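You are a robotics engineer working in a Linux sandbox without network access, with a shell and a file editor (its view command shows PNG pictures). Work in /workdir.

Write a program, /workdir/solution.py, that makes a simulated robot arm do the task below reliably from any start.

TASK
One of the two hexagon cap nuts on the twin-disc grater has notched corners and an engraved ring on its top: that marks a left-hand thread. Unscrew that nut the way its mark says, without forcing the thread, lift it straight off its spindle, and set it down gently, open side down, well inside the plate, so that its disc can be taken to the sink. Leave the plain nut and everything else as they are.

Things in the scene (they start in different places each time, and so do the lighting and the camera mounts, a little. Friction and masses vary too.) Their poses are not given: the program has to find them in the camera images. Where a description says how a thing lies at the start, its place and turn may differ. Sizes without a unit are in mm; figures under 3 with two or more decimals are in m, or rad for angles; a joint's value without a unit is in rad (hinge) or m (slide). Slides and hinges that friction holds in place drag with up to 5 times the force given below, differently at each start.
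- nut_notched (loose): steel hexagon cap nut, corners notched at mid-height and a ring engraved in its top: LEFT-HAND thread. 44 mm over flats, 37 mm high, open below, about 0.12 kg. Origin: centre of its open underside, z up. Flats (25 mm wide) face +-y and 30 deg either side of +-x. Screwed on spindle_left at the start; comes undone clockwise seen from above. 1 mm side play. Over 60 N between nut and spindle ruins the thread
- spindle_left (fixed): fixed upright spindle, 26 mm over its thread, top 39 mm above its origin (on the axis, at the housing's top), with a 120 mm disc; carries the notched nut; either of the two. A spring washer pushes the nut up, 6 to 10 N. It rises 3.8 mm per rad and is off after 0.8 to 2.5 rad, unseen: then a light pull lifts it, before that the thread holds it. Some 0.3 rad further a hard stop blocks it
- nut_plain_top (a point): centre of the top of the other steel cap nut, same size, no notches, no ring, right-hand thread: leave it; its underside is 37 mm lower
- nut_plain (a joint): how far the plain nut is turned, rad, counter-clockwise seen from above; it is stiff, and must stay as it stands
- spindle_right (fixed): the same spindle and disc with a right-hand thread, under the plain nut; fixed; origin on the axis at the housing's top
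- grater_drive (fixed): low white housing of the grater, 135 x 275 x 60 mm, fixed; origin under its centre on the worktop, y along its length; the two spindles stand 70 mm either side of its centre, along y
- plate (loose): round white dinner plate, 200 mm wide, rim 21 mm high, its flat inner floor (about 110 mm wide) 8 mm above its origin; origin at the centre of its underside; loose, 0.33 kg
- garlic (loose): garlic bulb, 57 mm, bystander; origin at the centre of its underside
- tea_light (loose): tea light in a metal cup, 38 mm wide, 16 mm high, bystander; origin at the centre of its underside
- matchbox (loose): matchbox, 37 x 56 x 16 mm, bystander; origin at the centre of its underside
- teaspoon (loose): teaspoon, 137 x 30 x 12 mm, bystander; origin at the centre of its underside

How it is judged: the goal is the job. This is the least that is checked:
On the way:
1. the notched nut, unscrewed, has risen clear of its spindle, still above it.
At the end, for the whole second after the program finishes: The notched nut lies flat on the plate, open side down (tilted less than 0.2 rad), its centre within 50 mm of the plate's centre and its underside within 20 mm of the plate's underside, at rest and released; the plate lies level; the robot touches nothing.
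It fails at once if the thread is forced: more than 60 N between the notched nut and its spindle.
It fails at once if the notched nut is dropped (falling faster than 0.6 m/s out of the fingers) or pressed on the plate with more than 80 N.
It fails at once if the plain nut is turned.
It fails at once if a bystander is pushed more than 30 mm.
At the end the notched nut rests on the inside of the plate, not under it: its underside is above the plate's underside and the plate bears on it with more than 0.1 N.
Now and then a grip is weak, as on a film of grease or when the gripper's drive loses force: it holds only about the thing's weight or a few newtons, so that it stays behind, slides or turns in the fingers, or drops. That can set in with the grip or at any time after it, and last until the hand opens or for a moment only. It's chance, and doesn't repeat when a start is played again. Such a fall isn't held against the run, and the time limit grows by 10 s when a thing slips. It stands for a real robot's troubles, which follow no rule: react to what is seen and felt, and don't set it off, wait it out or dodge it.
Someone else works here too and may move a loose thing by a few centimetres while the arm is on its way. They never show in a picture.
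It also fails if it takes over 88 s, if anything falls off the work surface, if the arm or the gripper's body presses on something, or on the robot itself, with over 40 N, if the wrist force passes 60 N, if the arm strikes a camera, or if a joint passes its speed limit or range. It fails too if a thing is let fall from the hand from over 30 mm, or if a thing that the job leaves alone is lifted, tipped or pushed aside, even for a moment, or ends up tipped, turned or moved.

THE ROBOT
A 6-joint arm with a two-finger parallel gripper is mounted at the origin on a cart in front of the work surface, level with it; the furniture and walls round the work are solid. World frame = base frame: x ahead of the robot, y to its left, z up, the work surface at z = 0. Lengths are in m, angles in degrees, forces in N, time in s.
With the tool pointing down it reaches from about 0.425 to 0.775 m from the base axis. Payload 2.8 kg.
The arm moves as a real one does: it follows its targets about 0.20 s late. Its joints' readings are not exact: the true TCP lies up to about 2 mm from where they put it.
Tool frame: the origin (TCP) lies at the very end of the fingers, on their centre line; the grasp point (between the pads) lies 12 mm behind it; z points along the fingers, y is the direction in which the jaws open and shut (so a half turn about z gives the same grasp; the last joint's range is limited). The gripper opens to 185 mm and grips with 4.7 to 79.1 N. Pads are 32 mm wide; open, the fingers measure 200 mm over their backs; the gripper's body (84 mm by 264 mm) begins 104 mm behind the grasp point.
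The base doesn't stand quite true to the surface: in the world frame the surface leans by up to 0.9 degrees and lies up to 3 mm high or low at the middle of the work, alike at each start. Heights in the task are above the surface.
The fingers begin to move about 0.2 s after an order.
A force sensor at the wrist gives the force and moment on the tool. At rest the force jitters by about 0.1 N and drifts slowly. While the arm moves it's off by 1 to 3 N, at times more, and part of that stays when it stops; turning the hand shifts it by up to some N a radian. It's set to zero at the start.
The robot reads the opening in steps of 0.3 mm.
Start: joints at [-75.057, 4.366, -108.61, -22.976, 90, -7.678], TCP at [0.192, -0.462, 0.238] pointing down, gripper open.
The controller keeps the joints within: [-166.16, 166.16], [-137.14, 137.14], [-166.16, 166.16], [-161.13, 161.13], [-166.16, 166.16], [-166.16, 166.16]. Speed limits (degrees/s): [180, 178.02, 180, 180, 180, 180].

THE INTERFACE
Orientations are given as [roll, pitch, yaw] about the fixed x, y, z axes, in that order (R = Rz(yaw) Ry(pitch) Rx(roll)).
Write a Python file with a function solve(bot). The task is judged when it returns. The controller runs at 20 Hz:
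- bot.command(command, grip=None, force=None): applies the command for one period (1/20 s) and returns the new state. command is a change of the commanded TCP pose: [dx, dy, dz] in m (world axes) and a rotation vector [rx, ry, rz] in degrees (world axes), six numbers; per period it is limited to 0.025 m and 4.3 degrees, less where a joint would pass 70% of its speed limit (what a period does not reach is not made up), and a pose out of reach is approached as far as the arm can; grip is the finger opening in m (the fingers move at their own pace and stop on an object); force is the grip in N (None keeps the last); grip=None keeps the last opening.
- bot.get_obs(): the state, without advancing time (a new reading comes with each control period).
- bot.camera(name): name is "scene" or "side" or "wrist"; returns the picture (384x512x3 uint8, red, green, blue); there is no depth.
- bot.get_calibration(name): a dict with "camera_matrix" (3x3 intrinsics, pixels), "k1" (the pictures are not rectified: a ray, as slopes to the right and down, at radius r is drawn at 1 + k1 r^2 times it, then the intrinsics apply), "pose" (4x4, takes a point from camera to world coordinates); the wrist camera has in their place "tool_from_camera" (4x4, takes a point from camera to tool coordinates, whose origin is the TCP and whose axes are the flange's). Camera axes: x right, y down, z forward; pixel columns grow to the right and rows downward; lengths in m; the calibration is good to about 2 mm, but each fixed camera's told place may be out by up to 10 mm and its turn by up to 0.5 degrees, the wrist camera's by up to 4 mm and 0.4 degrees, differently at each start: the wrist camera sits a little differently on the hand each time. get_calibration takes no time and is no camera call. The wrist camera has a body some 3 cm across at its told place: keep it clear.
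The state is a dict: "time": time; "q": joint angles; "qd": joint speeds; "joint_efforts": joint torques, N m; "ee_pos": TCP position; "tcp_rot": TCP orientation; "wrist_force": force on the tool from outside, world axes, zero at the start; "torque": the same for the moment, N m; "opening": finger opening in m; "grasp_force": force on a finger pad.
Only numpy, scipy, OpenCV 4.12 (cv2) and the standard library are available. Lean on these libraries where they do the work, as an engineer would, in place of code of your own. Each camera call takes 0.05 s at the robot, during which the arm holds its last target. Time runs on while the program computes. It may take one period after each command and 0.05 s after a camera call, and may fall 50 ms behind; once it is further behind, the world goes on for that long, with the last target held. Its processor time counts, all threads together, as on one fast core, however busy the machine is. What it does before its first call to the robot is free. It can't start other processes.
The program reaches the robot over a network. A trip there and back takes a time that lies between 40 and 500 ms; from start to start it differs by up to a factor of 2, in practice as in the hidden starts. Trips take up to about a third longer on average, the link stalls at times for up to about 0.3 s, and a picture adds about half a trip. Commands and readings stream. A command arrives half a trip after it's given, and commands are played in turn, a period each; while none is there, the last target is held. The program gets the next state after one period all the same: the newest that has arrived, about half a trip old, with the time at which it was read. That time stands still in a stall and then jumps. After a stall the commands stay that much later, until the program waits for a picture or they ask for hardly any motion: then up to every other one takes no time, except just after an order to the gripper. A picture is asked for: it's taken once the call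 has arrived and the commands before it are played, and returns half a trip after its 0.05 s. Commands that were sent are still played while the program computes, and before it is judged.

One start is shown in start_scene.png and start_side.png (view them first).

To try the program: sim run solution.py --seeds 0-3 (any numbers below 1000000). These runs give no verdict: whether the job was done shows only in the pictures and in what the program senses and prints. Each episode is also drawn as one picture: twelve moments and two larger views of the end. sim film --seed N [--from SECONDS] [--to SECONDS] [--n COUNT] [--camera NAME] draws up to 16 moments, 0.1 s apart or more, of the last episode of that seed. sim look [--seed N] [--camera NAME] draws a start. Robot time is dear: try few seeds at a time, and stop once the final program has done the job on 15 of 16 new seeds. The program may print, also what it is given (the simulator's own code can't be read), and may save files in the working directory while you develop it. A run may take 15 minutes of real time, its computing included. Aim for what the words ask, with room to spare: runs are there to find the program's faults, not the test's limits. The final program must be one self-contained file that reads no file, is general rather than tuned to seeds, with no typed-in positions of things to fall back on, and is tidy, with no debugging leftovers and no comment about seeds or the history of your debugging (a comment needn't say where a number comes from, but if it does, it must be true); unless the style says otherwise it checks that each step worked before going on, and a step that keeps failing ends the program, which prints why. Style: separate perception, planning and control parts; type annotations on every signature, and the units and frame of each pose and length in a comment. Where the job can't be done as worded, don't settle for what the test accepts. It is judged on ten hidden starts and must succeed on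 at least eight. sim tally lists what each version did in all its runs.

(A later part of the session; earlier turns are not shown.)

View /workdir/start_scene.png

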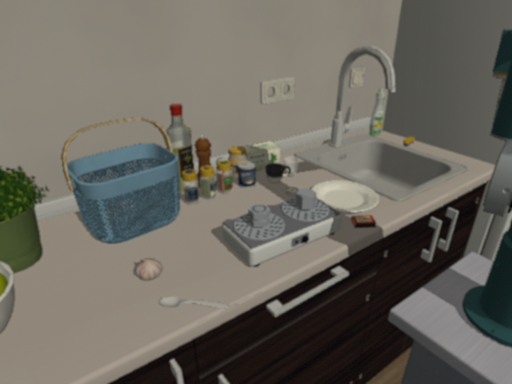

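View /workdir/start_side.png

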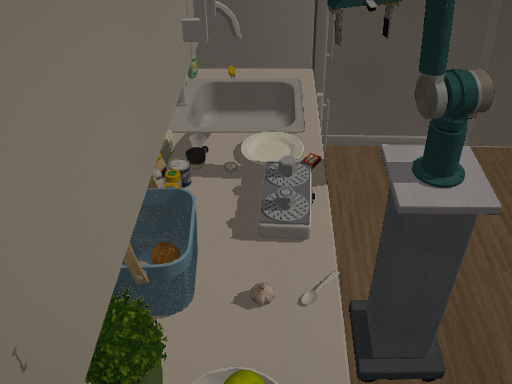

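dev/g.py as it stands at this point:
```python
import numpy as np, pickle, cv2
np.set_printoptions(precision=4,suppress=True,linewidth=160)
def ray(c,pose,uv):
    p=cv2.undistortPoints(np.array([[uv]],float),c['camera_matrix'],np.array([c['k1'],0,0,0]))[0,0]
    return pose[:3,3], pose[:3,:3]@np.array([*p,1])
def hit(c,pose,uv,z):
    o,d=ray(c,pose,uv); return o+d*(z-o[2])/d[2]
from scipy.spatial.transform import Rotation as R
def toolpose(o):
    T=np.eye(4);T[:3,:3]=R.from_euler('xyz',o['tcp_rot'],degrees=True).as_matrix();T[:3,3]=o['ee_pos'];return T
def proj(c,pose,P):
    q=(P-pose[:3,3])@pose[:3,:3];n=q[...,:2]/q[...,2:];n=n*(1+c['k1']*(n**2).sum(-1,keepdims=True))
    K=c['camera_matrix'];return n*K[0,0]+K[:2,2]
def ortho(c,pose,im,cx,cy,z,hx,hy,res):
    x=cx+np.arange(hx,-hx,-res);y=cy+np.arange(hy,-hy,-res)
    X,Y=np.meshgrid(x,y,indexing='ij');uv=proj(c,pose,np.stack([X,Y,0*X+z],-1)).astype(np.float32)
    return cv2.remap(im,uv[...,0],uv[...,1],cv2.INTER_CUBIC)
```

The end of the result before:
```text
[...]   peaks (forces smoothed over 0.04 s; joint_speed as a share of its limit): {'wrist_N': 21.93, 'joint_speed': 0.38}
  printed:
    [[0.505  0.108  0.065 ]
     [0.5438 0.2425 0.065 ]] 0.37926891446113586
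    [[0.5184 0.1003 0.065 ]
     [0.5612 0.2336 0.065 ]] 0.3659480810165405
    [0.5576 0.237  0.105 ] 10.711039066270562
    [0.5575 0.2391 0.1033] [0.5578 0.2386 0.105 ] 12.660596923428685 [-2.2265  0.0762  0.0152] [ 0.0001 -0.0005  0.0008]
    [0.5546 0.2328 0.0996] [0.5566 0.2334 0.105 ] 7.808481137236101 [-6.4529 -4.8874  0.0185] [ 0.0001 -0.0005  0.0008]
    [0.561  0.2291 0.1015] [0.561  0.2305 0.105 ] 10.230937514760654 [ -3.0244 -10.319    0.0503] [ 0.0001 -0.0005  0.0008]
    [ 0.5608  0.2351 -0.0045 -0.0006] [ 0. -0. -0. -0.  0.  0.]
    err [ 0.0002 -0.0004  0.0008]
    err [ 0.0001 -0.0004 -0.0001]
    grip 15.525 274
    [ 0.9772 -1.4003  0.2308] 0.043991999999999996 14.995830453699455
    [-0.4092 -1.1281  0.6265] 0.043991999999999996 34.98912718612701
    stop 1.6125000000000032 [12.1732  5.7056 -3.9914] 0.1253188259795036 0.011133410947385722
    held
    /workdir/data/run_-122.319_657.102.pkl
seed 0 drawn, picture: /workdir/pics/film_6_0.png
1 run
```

```bash
cd /workdir; cat > dev/show.py <<'E'
import sys; sys.path.insert(0,'dev')
from g import *
d=pickle.load(open(sys.argv[1],'rb'));a=int(sys.argv[2]);b=int(sys.argv[3]);st=int(sys.argv[4])
C=np.cumsum([l[0] for l in d['log']],0);P=C[:,:3]+d['o0']['ee_pos'];Y=C[:,5]+d['o0']['tcp_rot'][2]
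f0=d['log'][a][3]['wrist_force'];t0=d['log'][a][3]['torque']
np.set_printoptions(precision=2,floatmode='fixed',sign=' ')
for i in range(a,min(b,len(P)),st):
    o=d['log'][i][3];print(i,'%.2f'%o['time'],'cmd',(P[i]-P[a])*1e3,'%.1f'%(Y[i]-Y[a]),'pos',(o['ee_pos']-P[a])*1e3,'%.1f'%(o['tcp_rot'][2]-Y[a]),'F',o['wrist_force']-f0,'T',o['torque']-t0,'%.1f %.1f'%(o['opening']*1e3,o['grasp_force']))
E
cat > dev/pics.py <<'E'
import sys; sys.path.insert(0,'dev')
from g import *
d=pickle.load(open(sys.argv[1],'rb'));I=[]
for n,im,o,k in d['pics']:
    if n=='wrist':
        im=im.copy();cv2.putText(im,'%.1f #%d'%(o['time'],k),(5,370),0,.7,(255,255,0),2);I.append(im)
while len(I)%3: I.append(0*I[0])
cv2.imwrite('data/a.png',np.vstack([np.hstack(I[i:i+3]) for i in range(0,len(I),3)])[...,::-1])
E
python3 dev/show.py data/run_-122.319_657.102.pkl 273 2000 4; python3 dev/pics.py data/run_-122.319_657.102.pkl
```

View /workdir/data/a.png

```text
273 15.33 cmd [ 0.00  0.00  0.00] 0.0 pos [ 0.30 -0.87  0.77] -0.0 F [ 0.00  0.00  0.00] T [ 0.00  0.00  0.00] 84.9 0.0
277 15.72 cmd [ 0.00  0.00  0.00] 0.0 pos [ 0.32 -0.90  0.77] -0.0 F [-0.08 -0.12 -0.00] T [ 0.01  0.00  0.01] 84.9 0.0
281 15.93 cmd [ 0.00  0.00  0.00] 0.0 pos [ 0.33 -0.91  0.76] -0.0 F [ 0.04 -0.03  0.14] T [ 0.01 -0.00 -0.00] 69.0 0.0
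285 16.12 cmd [ 0.00  0.00  0.00] 0.0 pos [ 0.33 -0.92  0.77] -0.0 F [ 0.87 -0.29 -0.02] T [-0.08 -0.22 -0.01] 44.0 15.0
289 16.32 cmd [ 0.00  0.00  0.00] 0.0 pos [ 0.35 -0.93  0.80] -0.0 F [ 0.69 -0.37  0.18] T [-0.07 -0.23 -0.01] 44.0 15.0
293 16.53 cmd [ 0.00  0.00  0.00] 0.0 pos [ 0.30 -0.84  0.78] -0.0 F [ 0.91 -1.47  0.30] T [-0.36 -0.29 -0.02] 44.0 15.0
297 16.72 cmd [ 0.00  0.00  0.00] 0.0 pos [ 0.26 -0.79  0.76] -0.0 F [ 0.93 -1.51  0.35] T [-0.40 -0.25 -0.01] 44.0 15.0
301 16.93 cmd [ 0.00  0.00  0.00] 0.0 pos [ 0.29 -0.80  0.78] -0.0 F [ 1.00 -1.63  0.23] T [-0.41 -0.26 -0.02] 44.0 15.0
305 17.13 cmd [ 0.00  0.00  0.00] 0.0 pos [ 0.28 -0.79  0.79] -0.0 F [ 0.96 -1.62  0.25] T [-0.40 -0.26 -0.01] 44.0 15.0
309 17.32 cmd [ 0.00  0.00  0.00] 0.0 pos [ 0.16 -0.56  0.75] -0.0 F [-0.54 -1.29  0.37] T [-0.28  0.13 -0.02] 44.0 35.0
313 17.52 cmd [ 0.00  0.00  0.00] 0.0 pos [ 0.19 -0.58  0.77] -0.0 F [-0.59 -1.22  0.59] T [-0.29  0.13 -0.02] 44.0 35.0
317 17.73 cmd [ 0.00  0.00  0.00] 0.0 pos [ 0.16 -0.58  0.75] -0.0 F [-0.63 -1.20  0.42] T [-0.29  0.14 -0.03] 44.0 35.0
321 17.93 cmd [ 0.00  0.00  0.00] 0.0 pos [ 0.18 -0.58  0.78] -0.0 F [-0.49 -1.23  0.60] T [-0.30  0.13 -0.03] 44.0 35.0
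325 18.12 cmd [ 0.00  0.00  0.00] 0.0 pos [ 0.15 -0.59  0.73] -0.0 F [-0.53 -1.19  0.55] T [-0.29  0.13 -0.02] 44.0 35.0
329 18.52 cmd [ 0.00  0.00  0.26] 0.0 pos [ 0.17 -0.56  0.77] -0.0 F [-0.55 -1.31  0.63] T [-0.29  0.13 -0.02] 44.0 35.0
333 18.73 cmd [ 0.00  0.00  0.53] 0.0 pos [ 0.17 -0.54  0.77] -0.0 F [-0.57 -1.21  0.55] T [-0.29  0.13 -0.02] 44.0 35.0
337 18.93 cmd [ 0.00  0.00  0.79] 0.0 pos [ 0.16 -0.56  0.76] -0.0 F [-0.61 -1.29  0.54] T [-0.28  0.13 -0.01] 44.0 35.0
341 19.12 cmd [ 0.00  0.00  1.06] 0.0 pos [ 0.15 -0.56  0.73] -0.0 F [-0.48 -1.38  0.58] T [-0.29  0.12 -0.03] 44.0 35.0
345 19.32 cmd [ 0.00  0.00  1.32] 0.0 pos [ 0.16 -0.58  0.75] -0.0 F [ 0.51 -0.90  0.64] T [-0.21 -0.12 -0.03] 44.0 35.0
349 19.52 cmd [ 0.00  0.00  1.62] 0.0 pos [-0.33 -0.57  0.69] 0.0 F [ 1.95 -0.54  0.89] T [-0.12 -0.49 -0.01] 44.0 35.0
353 19.72 cmd [ 0.00  0.00  1.82] 0.0 pos [-0.82 -0.64  0.94] 0.0 F [ 2.27 -0.16 -3.02] T [-0.03 -0.60 -0.03] 44.0 35.0
357 19.93 cmd [ 0.00  0.00  1.89] 0.0 pos [-1.10 -0.72  1.08] 0.0 F [ 2.64 -0.54 -6.38] T [-0.11 -0.63 -0.03] 44.0 35.0
361 20.12 cmd [ 0.00  0.00  1.84] 0.0 pos [-1.18 -0.76  1.19] 0.0 F [ 2.42 -0.75 -8.95] T [-0.15 -0.61 -0.03] 44.0 35.0
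365 20.33 cmd [ 0.00  0.00  1.69] 0.0 pos [-1.18 -0.77  1.26] 0.0 F [  2.54  -0.72 -10.76] T [-0.18 -0.61 -0.03] 44.0 35.0
369 20.52 cmd [ 0.00  0.00  1.57] -1.3 pos [-1.14 -0.75  1.30] 0.0 F [  0.39  -1.47 -12.17] T [-0.34 -0.02 -0.04] 44.0 35.0
373 20.72 cmd [ 0.00  0.00  1.41] -3.0 pos [-1.08 -0.67  1.35] -0.7 F [ -1.46  -1.18 -13.65] T [-0.24  0.40 -0.02] 44.0 35.0
377 20.93 cmd [ 0.00  0.00  1.23] -4.7 pos [-0.93 -0.61  1.49] -2.3 F [ -2.86  -0.93 -14.42] T [-0.19  0.64 -0.02] 44.0 35.0
381 21.12 cmd [ 0.00  0.00  1.01] -6.4 pos [-0.77 -0.60  1.61] -4.0 F [ -2.46  -0.58 -14.40] T [-0.17  0.57 -0.01] 44.0 35.0
385 21.32 cmd [ 0.00  0.00  0.78] -8.2 pos [-0.62 -0.50  1.72] -5.7 F [ -4.05  -0.75 -15.77] T [-0.18  0.95 -0.03] 44.0 35.0
389 21.52 cmd [-0.02  0.00  0.46] -9.9 pos [-0.28 -0.42  1.94] -7.5 F [ -5.32  -0.65 -19.41] T [-0.25  1.21 -0.05] 44.0 35.0
393 21.73 cmd [-0.07  0.00 -0.00] -11.6 pos [ 0.06 -0.33  2.12] -9.2 F [ -6.80  -1.54 -19.07] T [-0.43  1.61 -0.06] 44.0 35.0
397 21.93 cmd [-0.16  0.00 -0.40] -13.3 pos [ 0.49 -0.20  2.18] -10.9 F [ -6.15  -1.48 -17.77] T [-0.47  1.43 -0.05] 44.0 35.0
401 22.12 cmd [-0.24  0.00 -0.74] -15.0 pos [ 0.90 -0.10  2.25] -12.6 F [ -5.88  -1.88 -17.21] T [-0.48  1.34 -0.05] 44.0 35.0
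405 22.15 cmd [-0.31  0.00 -1.08] -16.8 pos [ 0.96 -0.09  2.26] -12.8 F [ -5.87  -1.52 -17.37] T [-0.48  1.34 -0.06] 44.0 35.0
409 22.52 cmd [-0.36  0.00 -1.34] -18.5 pos [ 1.58  0.07  2.42] -15.0 F [ -5.49  -1.84 -13.88] T [-0.59  1.25 -0.04] 44.0 35.0
413 22.73 cmd [-0.41  0.00 -1.49] -20.2 pos [ 2.01  0.19  2.42] -16.4 F [-4.42 -1.69 -9.41] T [-0.58  0.92 -0.04] 44.0 35.0
417 22.93 cmd [-0.44 -0.01 -1.39] -21.9 pos [ 2.38  0.13  2.61] -17.9 F [-6.66 -5.30 -3.35] T [-1.60  1.40  0.02] 44.0 35.0
421 23.12 cmd [-0.57 -0.08 -1.16] -23.6 pos [ 2.45  0.14  2.66] -19.6 F [-7.83 -5.98 -3.40] T [-1.76  1.69  0.05] 44.0 35.0
425 23.32 cmd [-0.74 -0.15 -0.94] -25.4 pos [ 2.46  0.12  2.70] -21.4 F [-8.46 -6.05 -3.07] T [-1.79  1.83  0.04] 44.0 35.0
429 23.52 cmd [-0.92 -0.24 -0.70] -27.1 pos [ 2.45  0.08  2.65] -23.1 F [-9.26 -5.89 -2.77] T [-1.80  2.02  0.03] 44.0 35.0
433 23.73 cmd [-1.13 -0.32 -0.45] -28.8 pos [ 2.45  0.06  2.66] -24.8 F [-9.59 -6.46 -2.46] T [-1.89  2.04  0.04] 44.0 35.0
437 23.93 cmd [-1.34 -0.41 -0.19] -30.5 pos [ 2.45  0.03  2.66] -26.5 F [-9.62 -6.61 -2.61] T [-1.91  2.10  0.04] 44.0 35.0
441 24.06 cmd [-1.54 -0.51  0.09] -32.2 pos [ 2.43 -0.00  2.64] -27.7 F [-8.33 -6.12 -1.31] T [-1.86  1.69  0.03] 44.0 35.0
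445 24.32 cmd [-1.71 -0.59  0.40] -33.9 pos [ 2.36 -0.04  2.57] -29.9 F [-7.12 -5.45  0.44] T [-1.68  1.37  0.02] 44.0 35.0
449 24.52 cmd [-1.83 -0.63  0.78] -35.7 pos [ 2.27 -0.01  2.50] -31.4 F [-7.21 -4.41  0.89] T [-1.43  1.32  0.02] 44.0 35.0
453 24.73 cmd [-1.95 -0.63  1.17] -37.4 pos [ 2.16  0.01  2.60] -33.0 F [-6.96 -2.68 -0.47] T [-1.10  1.15  0.01] 44.0 35.0
457 24.93 cmd [-2.03 -0.63  1.47] -39.1 pos [ 2.09 -0.02  2.88] -34.7 F [-5.71 -1.71 -2.54] T [-0.85  0.95 -0.00] 44.0 35.0
461 25.12 cmd [-2.06 -0.63  1.68] -40.8 pos [ 1.51 -0.14  3.27] -36.5 F [-1.69  1.05 -4.78] T [-0.12 -0.08 -0.02] 44.0 35.0
465 25.32 cmd [-2.06 -0.63  1.85] -42.5 pos [ 0.13 -0.48  3.44] -38.2 F [-1.08  2.80 -3.62] T [ 0.18 -0.34 -0.02] 44.0 35.0
469 25.52 cmd [-2.06 -0.63  2.09] -44.3 pos [-0.75 -0.63  3.49] -39.9 F [-0.59  2.78 -1.65] T [ 0.16 -0.43 -0.01] 44.0 35.0
473 25.73 cmd [-2.06 -0.63  2.42] -46.0 pos [-1.20 -0.68  3.42] -41.6 F [-1.66  3.29  0.85] T [ 0.23 -0.30 -0.01] 44.0 35.0
477 25.93 cmd [-2.06 -0.63  2.83] -47.7 pos [-1.61 -0.78  3.23] -43.3 F [-1.96  3.37  1.92] T [ 0.24 -0.15 -0.01] 44.0 35.0
481 26.12 cmd [-2.06 -0.63  3.28] -49.4 pos [-1.89 -0.81  3.21] -45.1 F [-2.22  3.36  2.28] T [ 0.24 -0.06 -0.01] 44.0 35.0
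485 26.32 cmd [-2.06 -0.63  3.71] -51.1 pos [-2.13 -0.89  3.29] -46.8 F [-2.25  3.97  1.60] T [ 0.33 -0.15  0.00] 44.0 35.0
489 26.52 cmd [-2.06 -0.61  4.11] -52.9 pos [-2.25 -0.92  3.55] -48.5 F [ 0.27  5.90 -0.15] T [ 0.68 -0.78  0.01] 44.0 35.0
493 26.73 cmd [-2.06 -0.51  4.43] -54.6 pos [-2.37 -0.91  3.81] -50.2 F [ 3.18  7.34 -2.24] T [ 1.08 -1.54  0.02] 44.0 35.0
497 26.92 cmd [-2.04 -0.37  4.67] -56.3 pos [-2.48 -0.86  4.03] -51.9 F [ 5.91  8.58 -4.23] T [ 1.27 -2.23  0.01] 44.0 35.0
501 26.92 cmd [-1.96 -0.18  4.86] -58.0 pos [-2.48 -0.86  4.03] -51.9 F [ 5.91  8.58 -4.23] T [ 1.27 -2.23  0.01] 44.0 35.0
505 27.32 cmd [-1.77  0.06  4.99] -59.7 pos [-2.58 -0.76  4.45] -55.4 F [10.55 11.12 -6.32] T [ 1.78 -3.35  0.02] 44.0 35.0
509 27.52 cmd [-1.50  0.35  5.10] -61.4 pos [-2.60 -0.76  4.57] -57.1 F [11.87 11.53 -6.04] T [ 1.88 -3.70  0.04] 44.0 35.0
513 27.73 cmd [-1.17  0.65  5.22] -63.2 pos [-2.59 -0.75  4.68] -58.9 F [11.74 11.22 -5.55] T [ 1.78 -3.77  0.02] 44.0 35.0
517 27.93 cmd [-0.89  0.92  5.38] -64.9 pos [-2.50 -0.76  4.80] -60.6 F [ 9.58  9.71 -4.10] T [ 1.46 -3.20  0.00] 44.0 35.0
521 28.12 cmd [-0.69  1.14  5.60] -66.6 pos [-2.42 -0.74  4.89] -62.3 F [ 7.22  8.97 -2.56] T [ 1.14 -2.56 -0.01] 44.0 35.0
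525 28.32 cmd [-0.61  1.32  5.89] -68.3 pos [-2.32 -0.74  5.00] -64.0 F [ 3.91  7.89 -0.30] T [ 0.88 -1.79 -0.00] 44.0 35.0
529 28.42 cmd [-0.61  1.47  6.26] -70.0 pos [-2.24 -0.70  5.12] -64.9 F [ 2.54  7.38  0.89] T [ 0.78 -1.48 -0.01] 44.0 35.0
533 28.73 cmd [-0.61  1.60  6.66] -71.8 pos [-2.17 -0.69  5.22] -67.5 F [-0.28  6.32  1.58] T [ 0.43 -0.71 -0.01] 44.0 35.0
537 28.93 cmd [-0.61  1.66  7.08] -73.5 pos [-1.62 -0.29  5.84] -69.2 F [-3.31  4.56  1.60] T [ 0.02  0.12 -0.03] 44.0 35.0
541 29.12 cmd [-0.61  1.69  7.49] -75.2 pos [-0.96  0.76  6.70] -70.9 F [-2.50  4.70  1.10] T [ 0.00 -0.04 -0.03] 44.0 35.0
545 29.32 cmd [-0.61  1.72  7.88] -76.9 pos [-0.64  1.09  7.10] -72.6 F [-1.38  4.94  0.74] T [ 0.09 -0.34 -0.00] 44.0 35.0
549 29.53 cmd [-0.61  1.77  8.25] -78.6 pos [-0.44  1.03  7.68] -74.4 F [-0.40  5.46 -0.69] T [ 0.01 -0.68  0.02] 44.0 35.0
553 29.73 cmd [-0.61  1.81  8.57] -80.4 pos [-0.21  0.96  8.49] -76.1 F [ 1.47  4.69 -1.11] T [-0.12 -1.11  0.03] 44.0 35.0
557 29.93 cmd [-0.61  1.84  8.88] -82.1 pos [ 0.00  0.87  9.02] -77.7 F [ 3.28  4.45 -1.96] T [-0.22 -1.48  0.04] 44.0 35.0
561 30.12 cmd [-0.61  1.86  9.16] -83.8 pos [ 0.22  0.75  9.45] -79.5 F [ 4.58  4.29 -2.48] T [-0.29 -1.89  0.10] 44.0 35.0
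565 30.15 cmd [-0.57  1.86  9.41] -85.5 pos [ 0.24  0.76  9.51] -79.7 F [ 4.74  4.08 -2.69] T [-0.29 -1.94  0.11] 44.0 35.0
569 30.53 cmd [-0.44  1.89  9.57] -87.2 pos [  0.59   0.70  10.11] -82.9 F [ 9.43  4.88 -5.38] T [-0.12 -3.04  0.26] 44.0 35.0
573 30.73 cmd [-0.18  2.02  9.69] -89.0 pos [  1.31   1.08  11.05] -84.6 F [10.73 10.65 -5.74] T [ 1.20 -3.41  0.15] 44.0 35.0
577 30.93 cmd [ 0.10  2.25  9.84] -90.7 pos [  1.73   1.10  11.65] -86.3 F [11.25  7.68 -4.24] T [ 0.52 -3.48  0.12] 44.0 35.0
581 31.12 cmd [  0.42   2.37  10.02] -92.4 pos [  2.03   1.00  11.93] -88.1 F [11.96  5.47 -3.87] T [-0.09 -3.65  0.13] 44.0 35.0
585 31.32 cmd [  0.42   2.37  10.02] -92.4 pos [  2.34   0.80  12.18] -89.7 F [11.79  4.32 -3.91] T [-0.44 -3.51  0.16] 44.0 35.0
589 31.52 cmd [  0.42   2.37  10.02] -92.4 pos [  2.52   0.58  12.29] -91.5 F [11.35  3.25 -4.45] T [-0.74 -3.42  0.25] 44.0 35.0
593 31.73 cmd [  0.42   2.37  10.02] -92.4 pos [  2.57   0.51  12.33] -92.3 F [11.64  3.04 -4.72] T [-0.81 -3.44  0.28] 44.0 35.0
597 31.82 cmd [  0.42   2.37  10.02] -92.4 pos [  2.57   0.50  12.35] -92.4 F [11.69  2.91 -4.84] T [-0.83 -3.43  0.28] 44.0 35.0
601 32.12 cmd [  0.42   2.37  10.02] -92.4 pos [  2.59   0.48  12.34] -92.4 F [11.63  2.93 -4.85] T [-0.83 -3.46  0.29] 44.0 35.0
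605 32.54 cmd [  0.42   2.37  11.02] -92.4 pos [  2.59   0.51  12.36] -92.4 F [11.60  2.93 -4.93] T [-0.82 -3.46  0.29] 44.0 35.0
609 32.74 cmd [  0.42   2.37  12.02] -92.4 pos [  2.55   0.52  12.36] -92.4 F [13.11  3.51 -5.66] T [-0.69 -3.82  0.28] 44.0 35.0
613 32.94 cmd [  0.42   2.37  12.27] -92.4 pos [  2.47   0.35  13.00] -92.4 F [13.98  3.00 -7.85] T [-0.75 -4.11  0.27] 44.0 35.0
617 33.14 cmd [  0.42   2.37  12.27] -92.4 pos [  2.45   0.24  13.68] -92.4 F [12.39  2.21 -5.64] T [-1.01 -3.66  0.23] 44.0 35.0
621 33.34 cmd [  0.42   2.37  12.27] -92.4 pos [  2.50   0.24  13.93] -92.4 F [11.71  1.86 -4.43] T [-1.09 -3.49  0.21] 44.0 35.0
625 33.54 cmd [  0.42   2.37  12.27] -92.4 pos [  2.52   0.26  13.97] -92.4 F [11.57  1.92 -4.51] T [-1.08 -3.48  0.21] 44.0 35.0
629 33.74 cmd [  0.42   2.37  12.27] -92.4 pos [  2.51   0.27  13.96] -92.4 F [11.54  1.77 -4.62] T [-1.11 -3.48  0.20] 44.0 35.0
```

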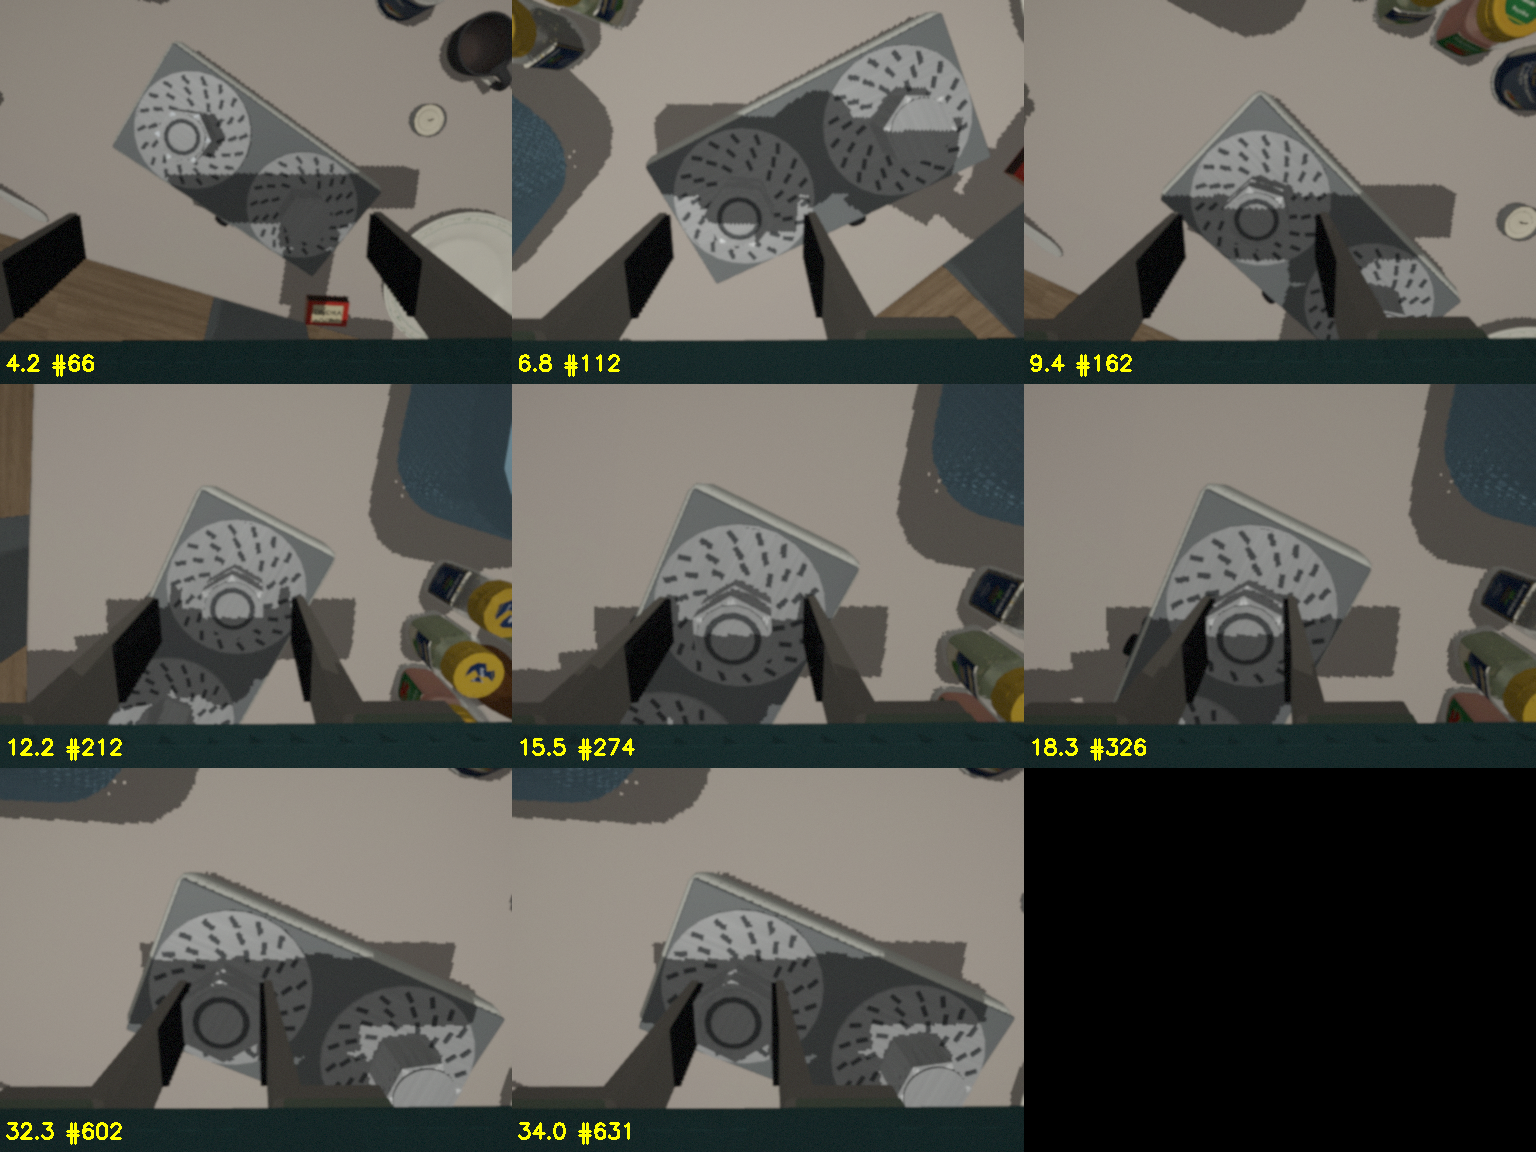

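```bash
cd /workdir; cat > dev/j.py <<'E'
import sys; sys.path.insert(0,'dev')
from g import *
from scipy.optimize import least_squares
d=pickle.load(open(sys.argv[1],'rb'))
C=np.cumsum([l[0] for l in d['log']],0);P=C[:,:3]+d['o0']['ee_pos']
Q=np.radians([l[3]['q'] for l in d['log']]);E=np.array([l[3]['ee_pos'] for l in d['log']])
def fk(q,p):
    a=-q[...,1];b=a-(-q[...,2]);b=-q[...,1]+q[...,2];c=b-q[...,3]
    r=-p[0]*np.sin(a)-p[1]*np.sin(b)-p[2]*np.sin(c)+p[3]*np.cos(c)*0+p[3]*np.cos(c)
    z=p[4]+p[0]*np.cos(a)+p[1]*np.cos(b)+p[2]*np.cos(c)+p[3]*np.sin(c)
    t=p[5]+p[6]*np.cos(q[...,4])
    return np.stack([r*np.cos(q[...,0])-t*np.sin(q[...,0]),r*np.sin(q[...,0])+t*np.cos(q[...,0]),z],-1)
f=least_squares(lambda p:(fk(Q,p)-E).ravel(),[.4,.4,.1,.3,.1,.1,0]);print(f.x,np.abs(f.fun).max())
np.set_printoptions(precision=3,floatmode='fixed',sign=' ')
a,b,st=map(int,sys.argv[2:5])
for i in range(a,min(b,len(P)),st):
    def full(x): return np.array([x[0],x[1],x[2],x[2]-x[1]+np.pi/2,np.pi/2,0])
    x=least_squares(lambda x:fk(full(x),f.x)-P[i],Q[i,:3],xtol=1e-14).x;q=full(x)
    o=d['log'][i][3]
    print(i,'cmd',np.degrees(q-Q[a])[:4],'q',np.degrees(Q[i]-Q[a])[:5],'eff',(o['joint_efforts']-d['log'][a][3]['joint_efforts'])[:4],'%.1f'%o['wrist_force'][2])
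E
python3 dev/j.py data/run_-122.319_657.102.pkl 212 640 5
```

```text
[ 0.3639  0.2775  0.2123  0.2796  0.2636  0.0668 -0.2797] 3.850252706175117e-06
212 cmd [ 0.045  0.111 -0.074 -0.185] q [ 0.000  0.000  0.000  0.000  0.000] eff [ 0.000  0.000  0.000  0.000] 0.0
217 cmd [ 0.002  1.062 -0.755 -1.817] q [ 0.000  0.044  0.002 -0.101  0.001] eff [-0.292  1.910 -2.870 -0.243] 0.1
222 cmd [-0.082  3.013 -1.955 -4.968] q [ 0.000  0.885 -0.328 -1.581  0.000] eff [ -2.471   3.384 -15.123  -0.243] 0.7
227 cmd [-0.166  5.081 -2.978 -8.060] q [-0.001  2.721 -1.707 -4.468  0.000] eff [ -7.267   0.920 -14.010  -0.408] 0.3
232 cmd [-0.209  6.183 -3.433 -9.616] q [-0.061  4.736 -2.789 -7.489  0.001] eff [ -9.843  -2.124 -13.998  -0.399] -0.5
237 cmd [-0.210  6.217 -3.446 -9.663] q [-0.216  5.899 -3.315 -9.167  0.001] eff [ -9.566  -4.046 -13.956  -0.209] -0.2
242 cmd [-0.210  6.217 -3.446 -9.663] q [-0.254  6.078 -3.395 -9.513  0.002] eff [ -9.738  -1.453 -14.536  -0.189] 0.1
247 cmd [-0.210  6.217 -3.446 -9.663] q [-0.255  6.108 -3.411 -9.536  0.002] eff [ -9.711  -1.552 -14.521  -0.160] 0.2
252 cmd [-0.196  6.248 -3.459 -9.708] q [-0.257  6.119 -3.415 -9.537 -0.001] eff [ -9.746  -1.423 -14.565  -0.179] 0.1
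257 cmd [-0.165  6.319 -3.488 -9.807] q [-0.256  6.144 -3.427 -9.576  0.001] eff [ -8.922  -1.236 -14.575  -0.153] 0.3
262 cmd [-0.165  6.319 -3.488 -9.807] q [-0.256  6.213 -3.456 -9.665  0.001] eff [ -7.528  -1.624 -14.484  -0.120] 0.1
267 cmd [-0.165  6.319 -3.488 -9.807] q [-0.256  6.218 -3.458 -9.679  0.001] eff [ -6.250  -1.513 -14.544  -0.143] 0.1
272 cmd [-0.165  6.319 -3.488 -9.807] q [-0.256  6.221 -3.457 -9.682  0.003] eff [ -4.920  -1.443 -14.550  -0.192] 0.1
277 cmd [-0.165  6.319 -3.488 -9.807] q [-0.255  6.221 -3.458 -9.680  0.001] eff [ -2.550  -1.434 -14.547  -0.189] 0.1
282 cmd [-0.165  6.319 -3.488 -9.807] q [-0.253  6.223 -3.458 -9.680  0.002] eff [ -1.290  -1.511 -14.533  -0.144] 0.1
287 cmd [-0.165  6.319 -3.488 -9.807] q [-0.257  6.219 -3.456 -9.681 -0.000] eff [  0.024  -1.468 -14.559  -0.162] 0.1
292 cmd [-0.165  6.319 -3.488 -9.807] q [-0.256  6.223 -3.456 -9.680 -0.002] eff [  0.981  -1.517 -14.565  -0.157] 0.1
297 cmd [-0.165  6.319 -3.488 -9.807] q [-0.240  6.223 -3.458 -9.681 -0.008] eff [  1.120  -1.486 -14.514  -0.151] 0.4
302 cmd [-0.165  6.319 -3.488 -9.807] q [-0.241  6.221 -3.455 -9.682 -0.007] eff [  1.120  -1.425 -14.521  -0.194] 0.3
307 cmd [-0.165  6.319 -3.488 -9.807] q [-0.232  6.222 -3.459 -9.680  0.002] eff [ -0.119  -1.423 -14.538  -0.171] 0.7
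312 cmd [-0.165  6.319 -3.488 -9.807] q [-0.219  6.220 -3.459 -9.679 -0.004] eff [  0.529  -1.439 -14.524  -0.129] 0.6
317 cmd [-0.165  6.319 -3.488 -9.807] q [-0.220  6.222 -3.459 -9.679 -0.003] eff [  0.541  -1.429 -14.495  -0.192] 0.5
322 cmd [-0.165  6.319 -3.488 -9.807] q [-0.220  6.220 -3.457 -9.679 -0.005] eff [  0.519  -1.506 -14.533  -0.150] 0.7
327 cmd [-0.165  6.303 -3.481 -9.784] q [-0.219  6.223 -3.457 -9.681 -0.002] eff [  0.505  -1.480 -14.542  -0.176] 0.5
332 cmd [-0.165  6.264 -3.462 -9.726] q [-0.218  6.223 -3.458 -9.679 -0.003] eff [  0.656  -2.966 -14.193   0.303] 0.6
337 cmd [-0.165  6.224 -3.443 -9.668] q [-0.219  6.222 -3.458 -9.679 -0.003] eff [  0.902  -6.862 -13.250   1.722] 0.6
342 cmd [-0.165  6.185 -3.425 -9.610] q [-0.221  6.222 -3.459 -9.677 -0.003] eff [  1.123 -13.088 -11.686   4.037] 0.6
347 cmd [-0.165  6.145 -3.405 -9.551] q [-0.219  6.219 -3.452 -9.640 -0.002] eff [  1.365 -21.282  -9.688   6.044] 2.3
352 cmd [-0.165  6.106 -3.387 -9.493] q [-0.199  6.123 -3.459 -9.437  0.001] eff [  0.587 -22.790  -7.064   5.302] -2.5
357 cmd [-0.165  6.094 -3.381 -9.476] q [-0.198  6.068 -3.462 -9.334 -0.004] eff [  0.216 -25.240  -3.852   4.515] -6.3
362 cmd [-0.165  6.104 -3.386 -9.490] q [-0.198  6.042 -3.467 -9.303 -0.006] eff [ -0.128 -27.192  -0.458   3.741] -9.3
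367 cmd [-0.165  6.126 -3.396 -9.522] q [-0.199  6.033 -3.469 -9.298 -0.005] eff [ -0.460 -28.183   2.776   2.890] -11.3
372 cmd [-0.165  6.145 -3.406 -9.551] q [-0.198  6.038 -3.447 -9.292 -0.002] eff [ -0.758 -28.222   4.506   1.227] -13.4
377 cmd [-0.165  6.173 -3.419 -9.592] q [-0.195  6.038 -3.425 -9.290 -0.000] eff [ -1.186 -27.064   5.422  -0.768] -14.3
382 cmd [-0.165  6.206 -3.434 -9.641] q [-0.195  6.037 -3.401 -9.286  0.002] eff [ -1.624 -24.360   5.389  -3.577] -14.3
387 cmd [-0.165  6.242 -3.453 -9.696] q [-0.197  6.042 -3.403 -9.359  0.004] eff [ -2.054 -19.645   5.115  -5.298] -17.5
392 cmd [-0.164  6.299 -3.493 -9.793] q [-0.195  6.047 -3.411 -9.453  0.005] eff [ -2.448 -13.538   4.378  -6.538] -21.9
397 cmd [-0.161  6.351 -3.543 -9.895] q [-0.197  6.092 -3.406 -9.595  0.000] eff [ -2.387 -13.030   3.149  -6.000] -17.7
402 cmd [-0.158  6.392 -3.589 -9.981] q [-0.198  6.127 -3.405 -9.714 -0.000] eff [ -2.309 -12.496   1.782  -5.598] -17.3
407 cmd [ -0.156   6.431  -3.629 -10.060] q [-0.198  6.164 -3.401 -9.841 -0.003] eff [ -2.296 -11.136   0.090  -4.920] -14.6
412 cmd [ -0.154   6.453  -3.655 -10.108] q [-0.199  6.198 -3.396 -9.934 -0.004] eff [-2.429 -8.676 -3.350 -4.073] -11.4
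417 cmd [ -0.155   6.440  -3.660 -10.100] q [ -0.202   6.219  -3.393 -10.044  -0.032] eff [-2.371 -4.703 -7.063 -3.036] -3.3
422 cmd [ -0.158   6.386  -3.687 -10.074] q [ -0.202   6.218  -3.393 -10.056  -0.041] eff [-2.405 -4.102 -7.499 -3.334] -3.4
427 cmd [ -0.160   6.326  -3.725 -10.052] q [ -0.203   6.218  -3.393 -10.055  -0.039] eff [-2.399 -6.054 -7.918 -3.199] -2.8
432 cmd [ -0.164   6.260  -3.770 -10.030] q [ -0.202   6.219  -3.393 -10.054  -0.048] eff [-2.522 -9.300 -8.813 -2.780] -2.4
437 cmd [ -0.167   6.188  -3.820 -10.009] q [ -0.201   6.217  -3.394 -10.054  -0.058] eff [ -2.546 -12.994 -10.009  -2.456] -2.5
442 cmd [-0.171  6.116 -3.861 -9.977] q [ -0.203   6.215  -3.402 -10.060  -0.058] eff [ -2.634 -15.027 -10.316  -2.277] -1.2
447 cmd [-0.173  6.044 -3.884 -9.929] q [ -0.201   6.212  -3.420 -10.066  -0.057] eff [ -2.786 -20.648 -11.626  -1.843] 0.8
452 cmd [-0.171  5.969 -3.889 -9.858] q [ -0.201   6.209  -3.433 -10.065  -0.051] eff [ -2.912 -22.986 -12.115  -1.463] 0.4
457 cmd [-0.168  5.910 -3.891 -9.801] q [ -0.201   6.150  -3.468 -10.064  -0.046] eff [ -2.957 -23.956 -11.711  -0.716] -2.5
462 cmd [-0.167  5.877 -3.883 -9.760] q [ -0.196   5.989  -3.638 -10.070  -0.038] eff [ -3.253 -24.149 -12.966   3.916] -4.5
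467 cmd [-0.167  5.848 -3.869 -9.718] q [-0.198  5.817 -3.770 -9.854 -0.026] eff [ -3.702 -22.518 -14.377   5.171] -3.0
472 cmd [-0.167  5.805 -3.848 -9.653] q [-0.197  5.753 -3.801 -9.715  0.006] eff [ -4.168 -20.854 -15.421   5.755] 0.3
477 cmd [-0.167  5.745 -3.819 -9.564] q [-0.199  5.729 -3.816 -9.623  0.013] eff [ -4.633 -20.006 -15.605   5.864] 2.0
482 cmd [-0.167  5.679 -3.787 -9.466] q [-0.197  5.700 -3.815 -9.535  0.013] eff [ -5.094 -19.935 -15.409   5.792] 2.0
487 cmd [-0.167  5.615 -3.755 -9.371] q [-0.195  5.652 -3.814 -9.452  0.016] eff [ -5.601 -20.300 -14.149   6.043] 0.9
492 cmd [-0.159  5.567 -3.722 -9.290] q [-0.196  5.599 -3.810 -9.378  0.020] eff [ -6.000 -21.229 -12.334   6.638] -1.7
497 cmd [-0.144  5.540 -3.684 -9.225] q [-0.194  5.551 -3.810 -9.323  0.040] eff [ -5.955 -21.984 -11.410   7.089] -4.2
502 cmd [-0.125  5.533 -3.628 -9.162] q [-0.196  5.511 -3.809 -9.279  0.059] eff [ -5.624 -22.431 -10.349   7.663] -5.6
507 cmd [-0.103  5.562 -3.527 -9.089] q [-0.195  5.484 -3.803 -9.253  0.068] eff [ -5.132 -22.228  -9.124   8.073] -6.1
512 cmd [-0.079  5.600 -3.403 -9.004] q [-0.198  5.468 -3.801 -9.232  0.069] eff [ -4.607 -21.459  -7.206   8.708] -5.6
517 cmd [-0.057  5.630 -3.284 -8.915] q [-0.197  5.465 -3.725 -9.122  0.064] eff [ -3.848 -19.696  -6.917   8.186] -4.0
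522 cmd [-0.039  5.633 -3.195 -8.828] q [-0.198  5.466 -3.642 -9.001  0.061] eff [ -3.229 -17.641  -5.975   7.567] -2.2
527 cmd [-0.022  5.600 -3.142 -8.742] q [-0.198  5.462 -3.552 -8.874  0.063] eff [ -2.529 -16.364  -5.223   7.137] 1.0
532 cmd [-0.006  5.550 -3.097 -8.648] q [-0.198  5.463 -3.481 -8.764  0.059] eff [ -1.751 -16.253  -4.183   6.843] 1.9
537 cmd [ 0.002  5.492 -3.058 -8.551] q [-0.172  5.465 -3.282 -8.565  0.053] eff [  0.332 -15.359  -2.020   5.459] 1.7
542 cmd [ 0.006  5.434 -3.023 -8.458] q [-0.080  5.465 -3.108 -8.509  0.053] eff [  0.429 -17.611  -2.284   5.540] 0.9
547 cmd [ 0.010  5.381 -2.990 -8.372] q [-0.053  5.465 -3.022 -8.437  0.004] eff [  0.703 -22.161  -2.806   5.877] 0.2
552 cmd [ 0.015  5.334 -2.959 -8.294] q [-0.055  5.357 -2.981 -8.346 -0.030] eff [  1.203 -21.125  -3.041   6.048] -1.0
557 cmd [ 0.019  5.291 -2.932 -8.224] q [-0.056  5.295 -2.934 -8.274 -0.064] eff [  1.495 -21.336  -3.586   6.401] -1.9
562 cmd [ 0.020  5.253 -2.907 -8.161] q [-0.056  5.257 -2.892 -8.221 -0.099] eff [  1.646 -21.823  -3.913   6.547] -2.6
567 cmd [ 0.019  5.229 -2.873 -8.103] q [-0.057  5.231 -2.853 -8.161 -0.121] eff [  1.753 -22.964  -4.223   6.772] -5.5
572 cmd [ 0.020  5.242 -2.799 -8.042] q [-0.052  5.195 -2.765 -8.157 -0.107] eff [  1.774 -22.851  -6.272   7.569] -6.4
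577 cmd [ 0.037  5.273 -2.687 -7.960] q [-0.057  5.156 -2.708 -8.154 -0.120] eff [  1.737 -21.669  -6.350   8.181] -4.2
582 cmd [ 0.038  5.290 -2.598 -7.888] q [-0.061  5.150 -2.621 -8.076 -0.162] eff [  1.995 -20.513  -6.559   8.086] -3.9
587 cmd [ 0.038  5.290 -2.598 -7.888] q [-0.063  5.151 -2.535 -7.971 -0.229] eff [  2.307 -19.111  -5.886   7.662] -4.0
592 cmd [ 0.038  5.290 -2.598 -7.888] q [-0.063  5.151 -2.476 -7.890 -0.266] eff [  2.329 -18.519  -5.442   7.458] -4.7
597 cmd [ 0.038  5.290 -2.598 -7.888] q [-0.064  5.151 -2.472 -7.876 -0.270] eff [  2.307 -18.479  -5.389   7.456] -4.8
602 cmd [ 0.038  5.261 -2.583 -7.844] q [-0.063  5.153 -2.467 -7.874 -0.269] eff [  2.292 -18.381  -5.333   7.427] -4.8
607 cmd [ 0.038  5.117 -2.505 -7.623] q [-0.065  5.152 -2.452 -7.845 -0.270] eff [  2.288 -21.724  -5.644   7.667] -4.8
612 cmd [ 0.038  5.031 -2.458 -7.490] q [-0.064  5.096 -2.379 -7.656 -0.283] eff [  2.346 -23.892  -5.537   7.659] -7.7
617 cmd [ 0.038  5.031 -2.458 -7.490] q [-0.066  4.985 -2.335 -7.503 -0.309] eff [  2.277 -22.369  -5.404   7.498] -5.6
622 cmd [ 0.038  5.031 -2.458 -7.490] q [-0.065  4.960 -2.324 -7.482 -0.312] eff [  2.319 -22.088  -5.393   7.540] -4.3
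627 cmd [ 0.038  5.031 -2.458 -7.490] q [-0.065  4.960 -2.323 -7.480 -0.313] eff [  2.350 -22.130  -5.431   7.533] -4.4
```

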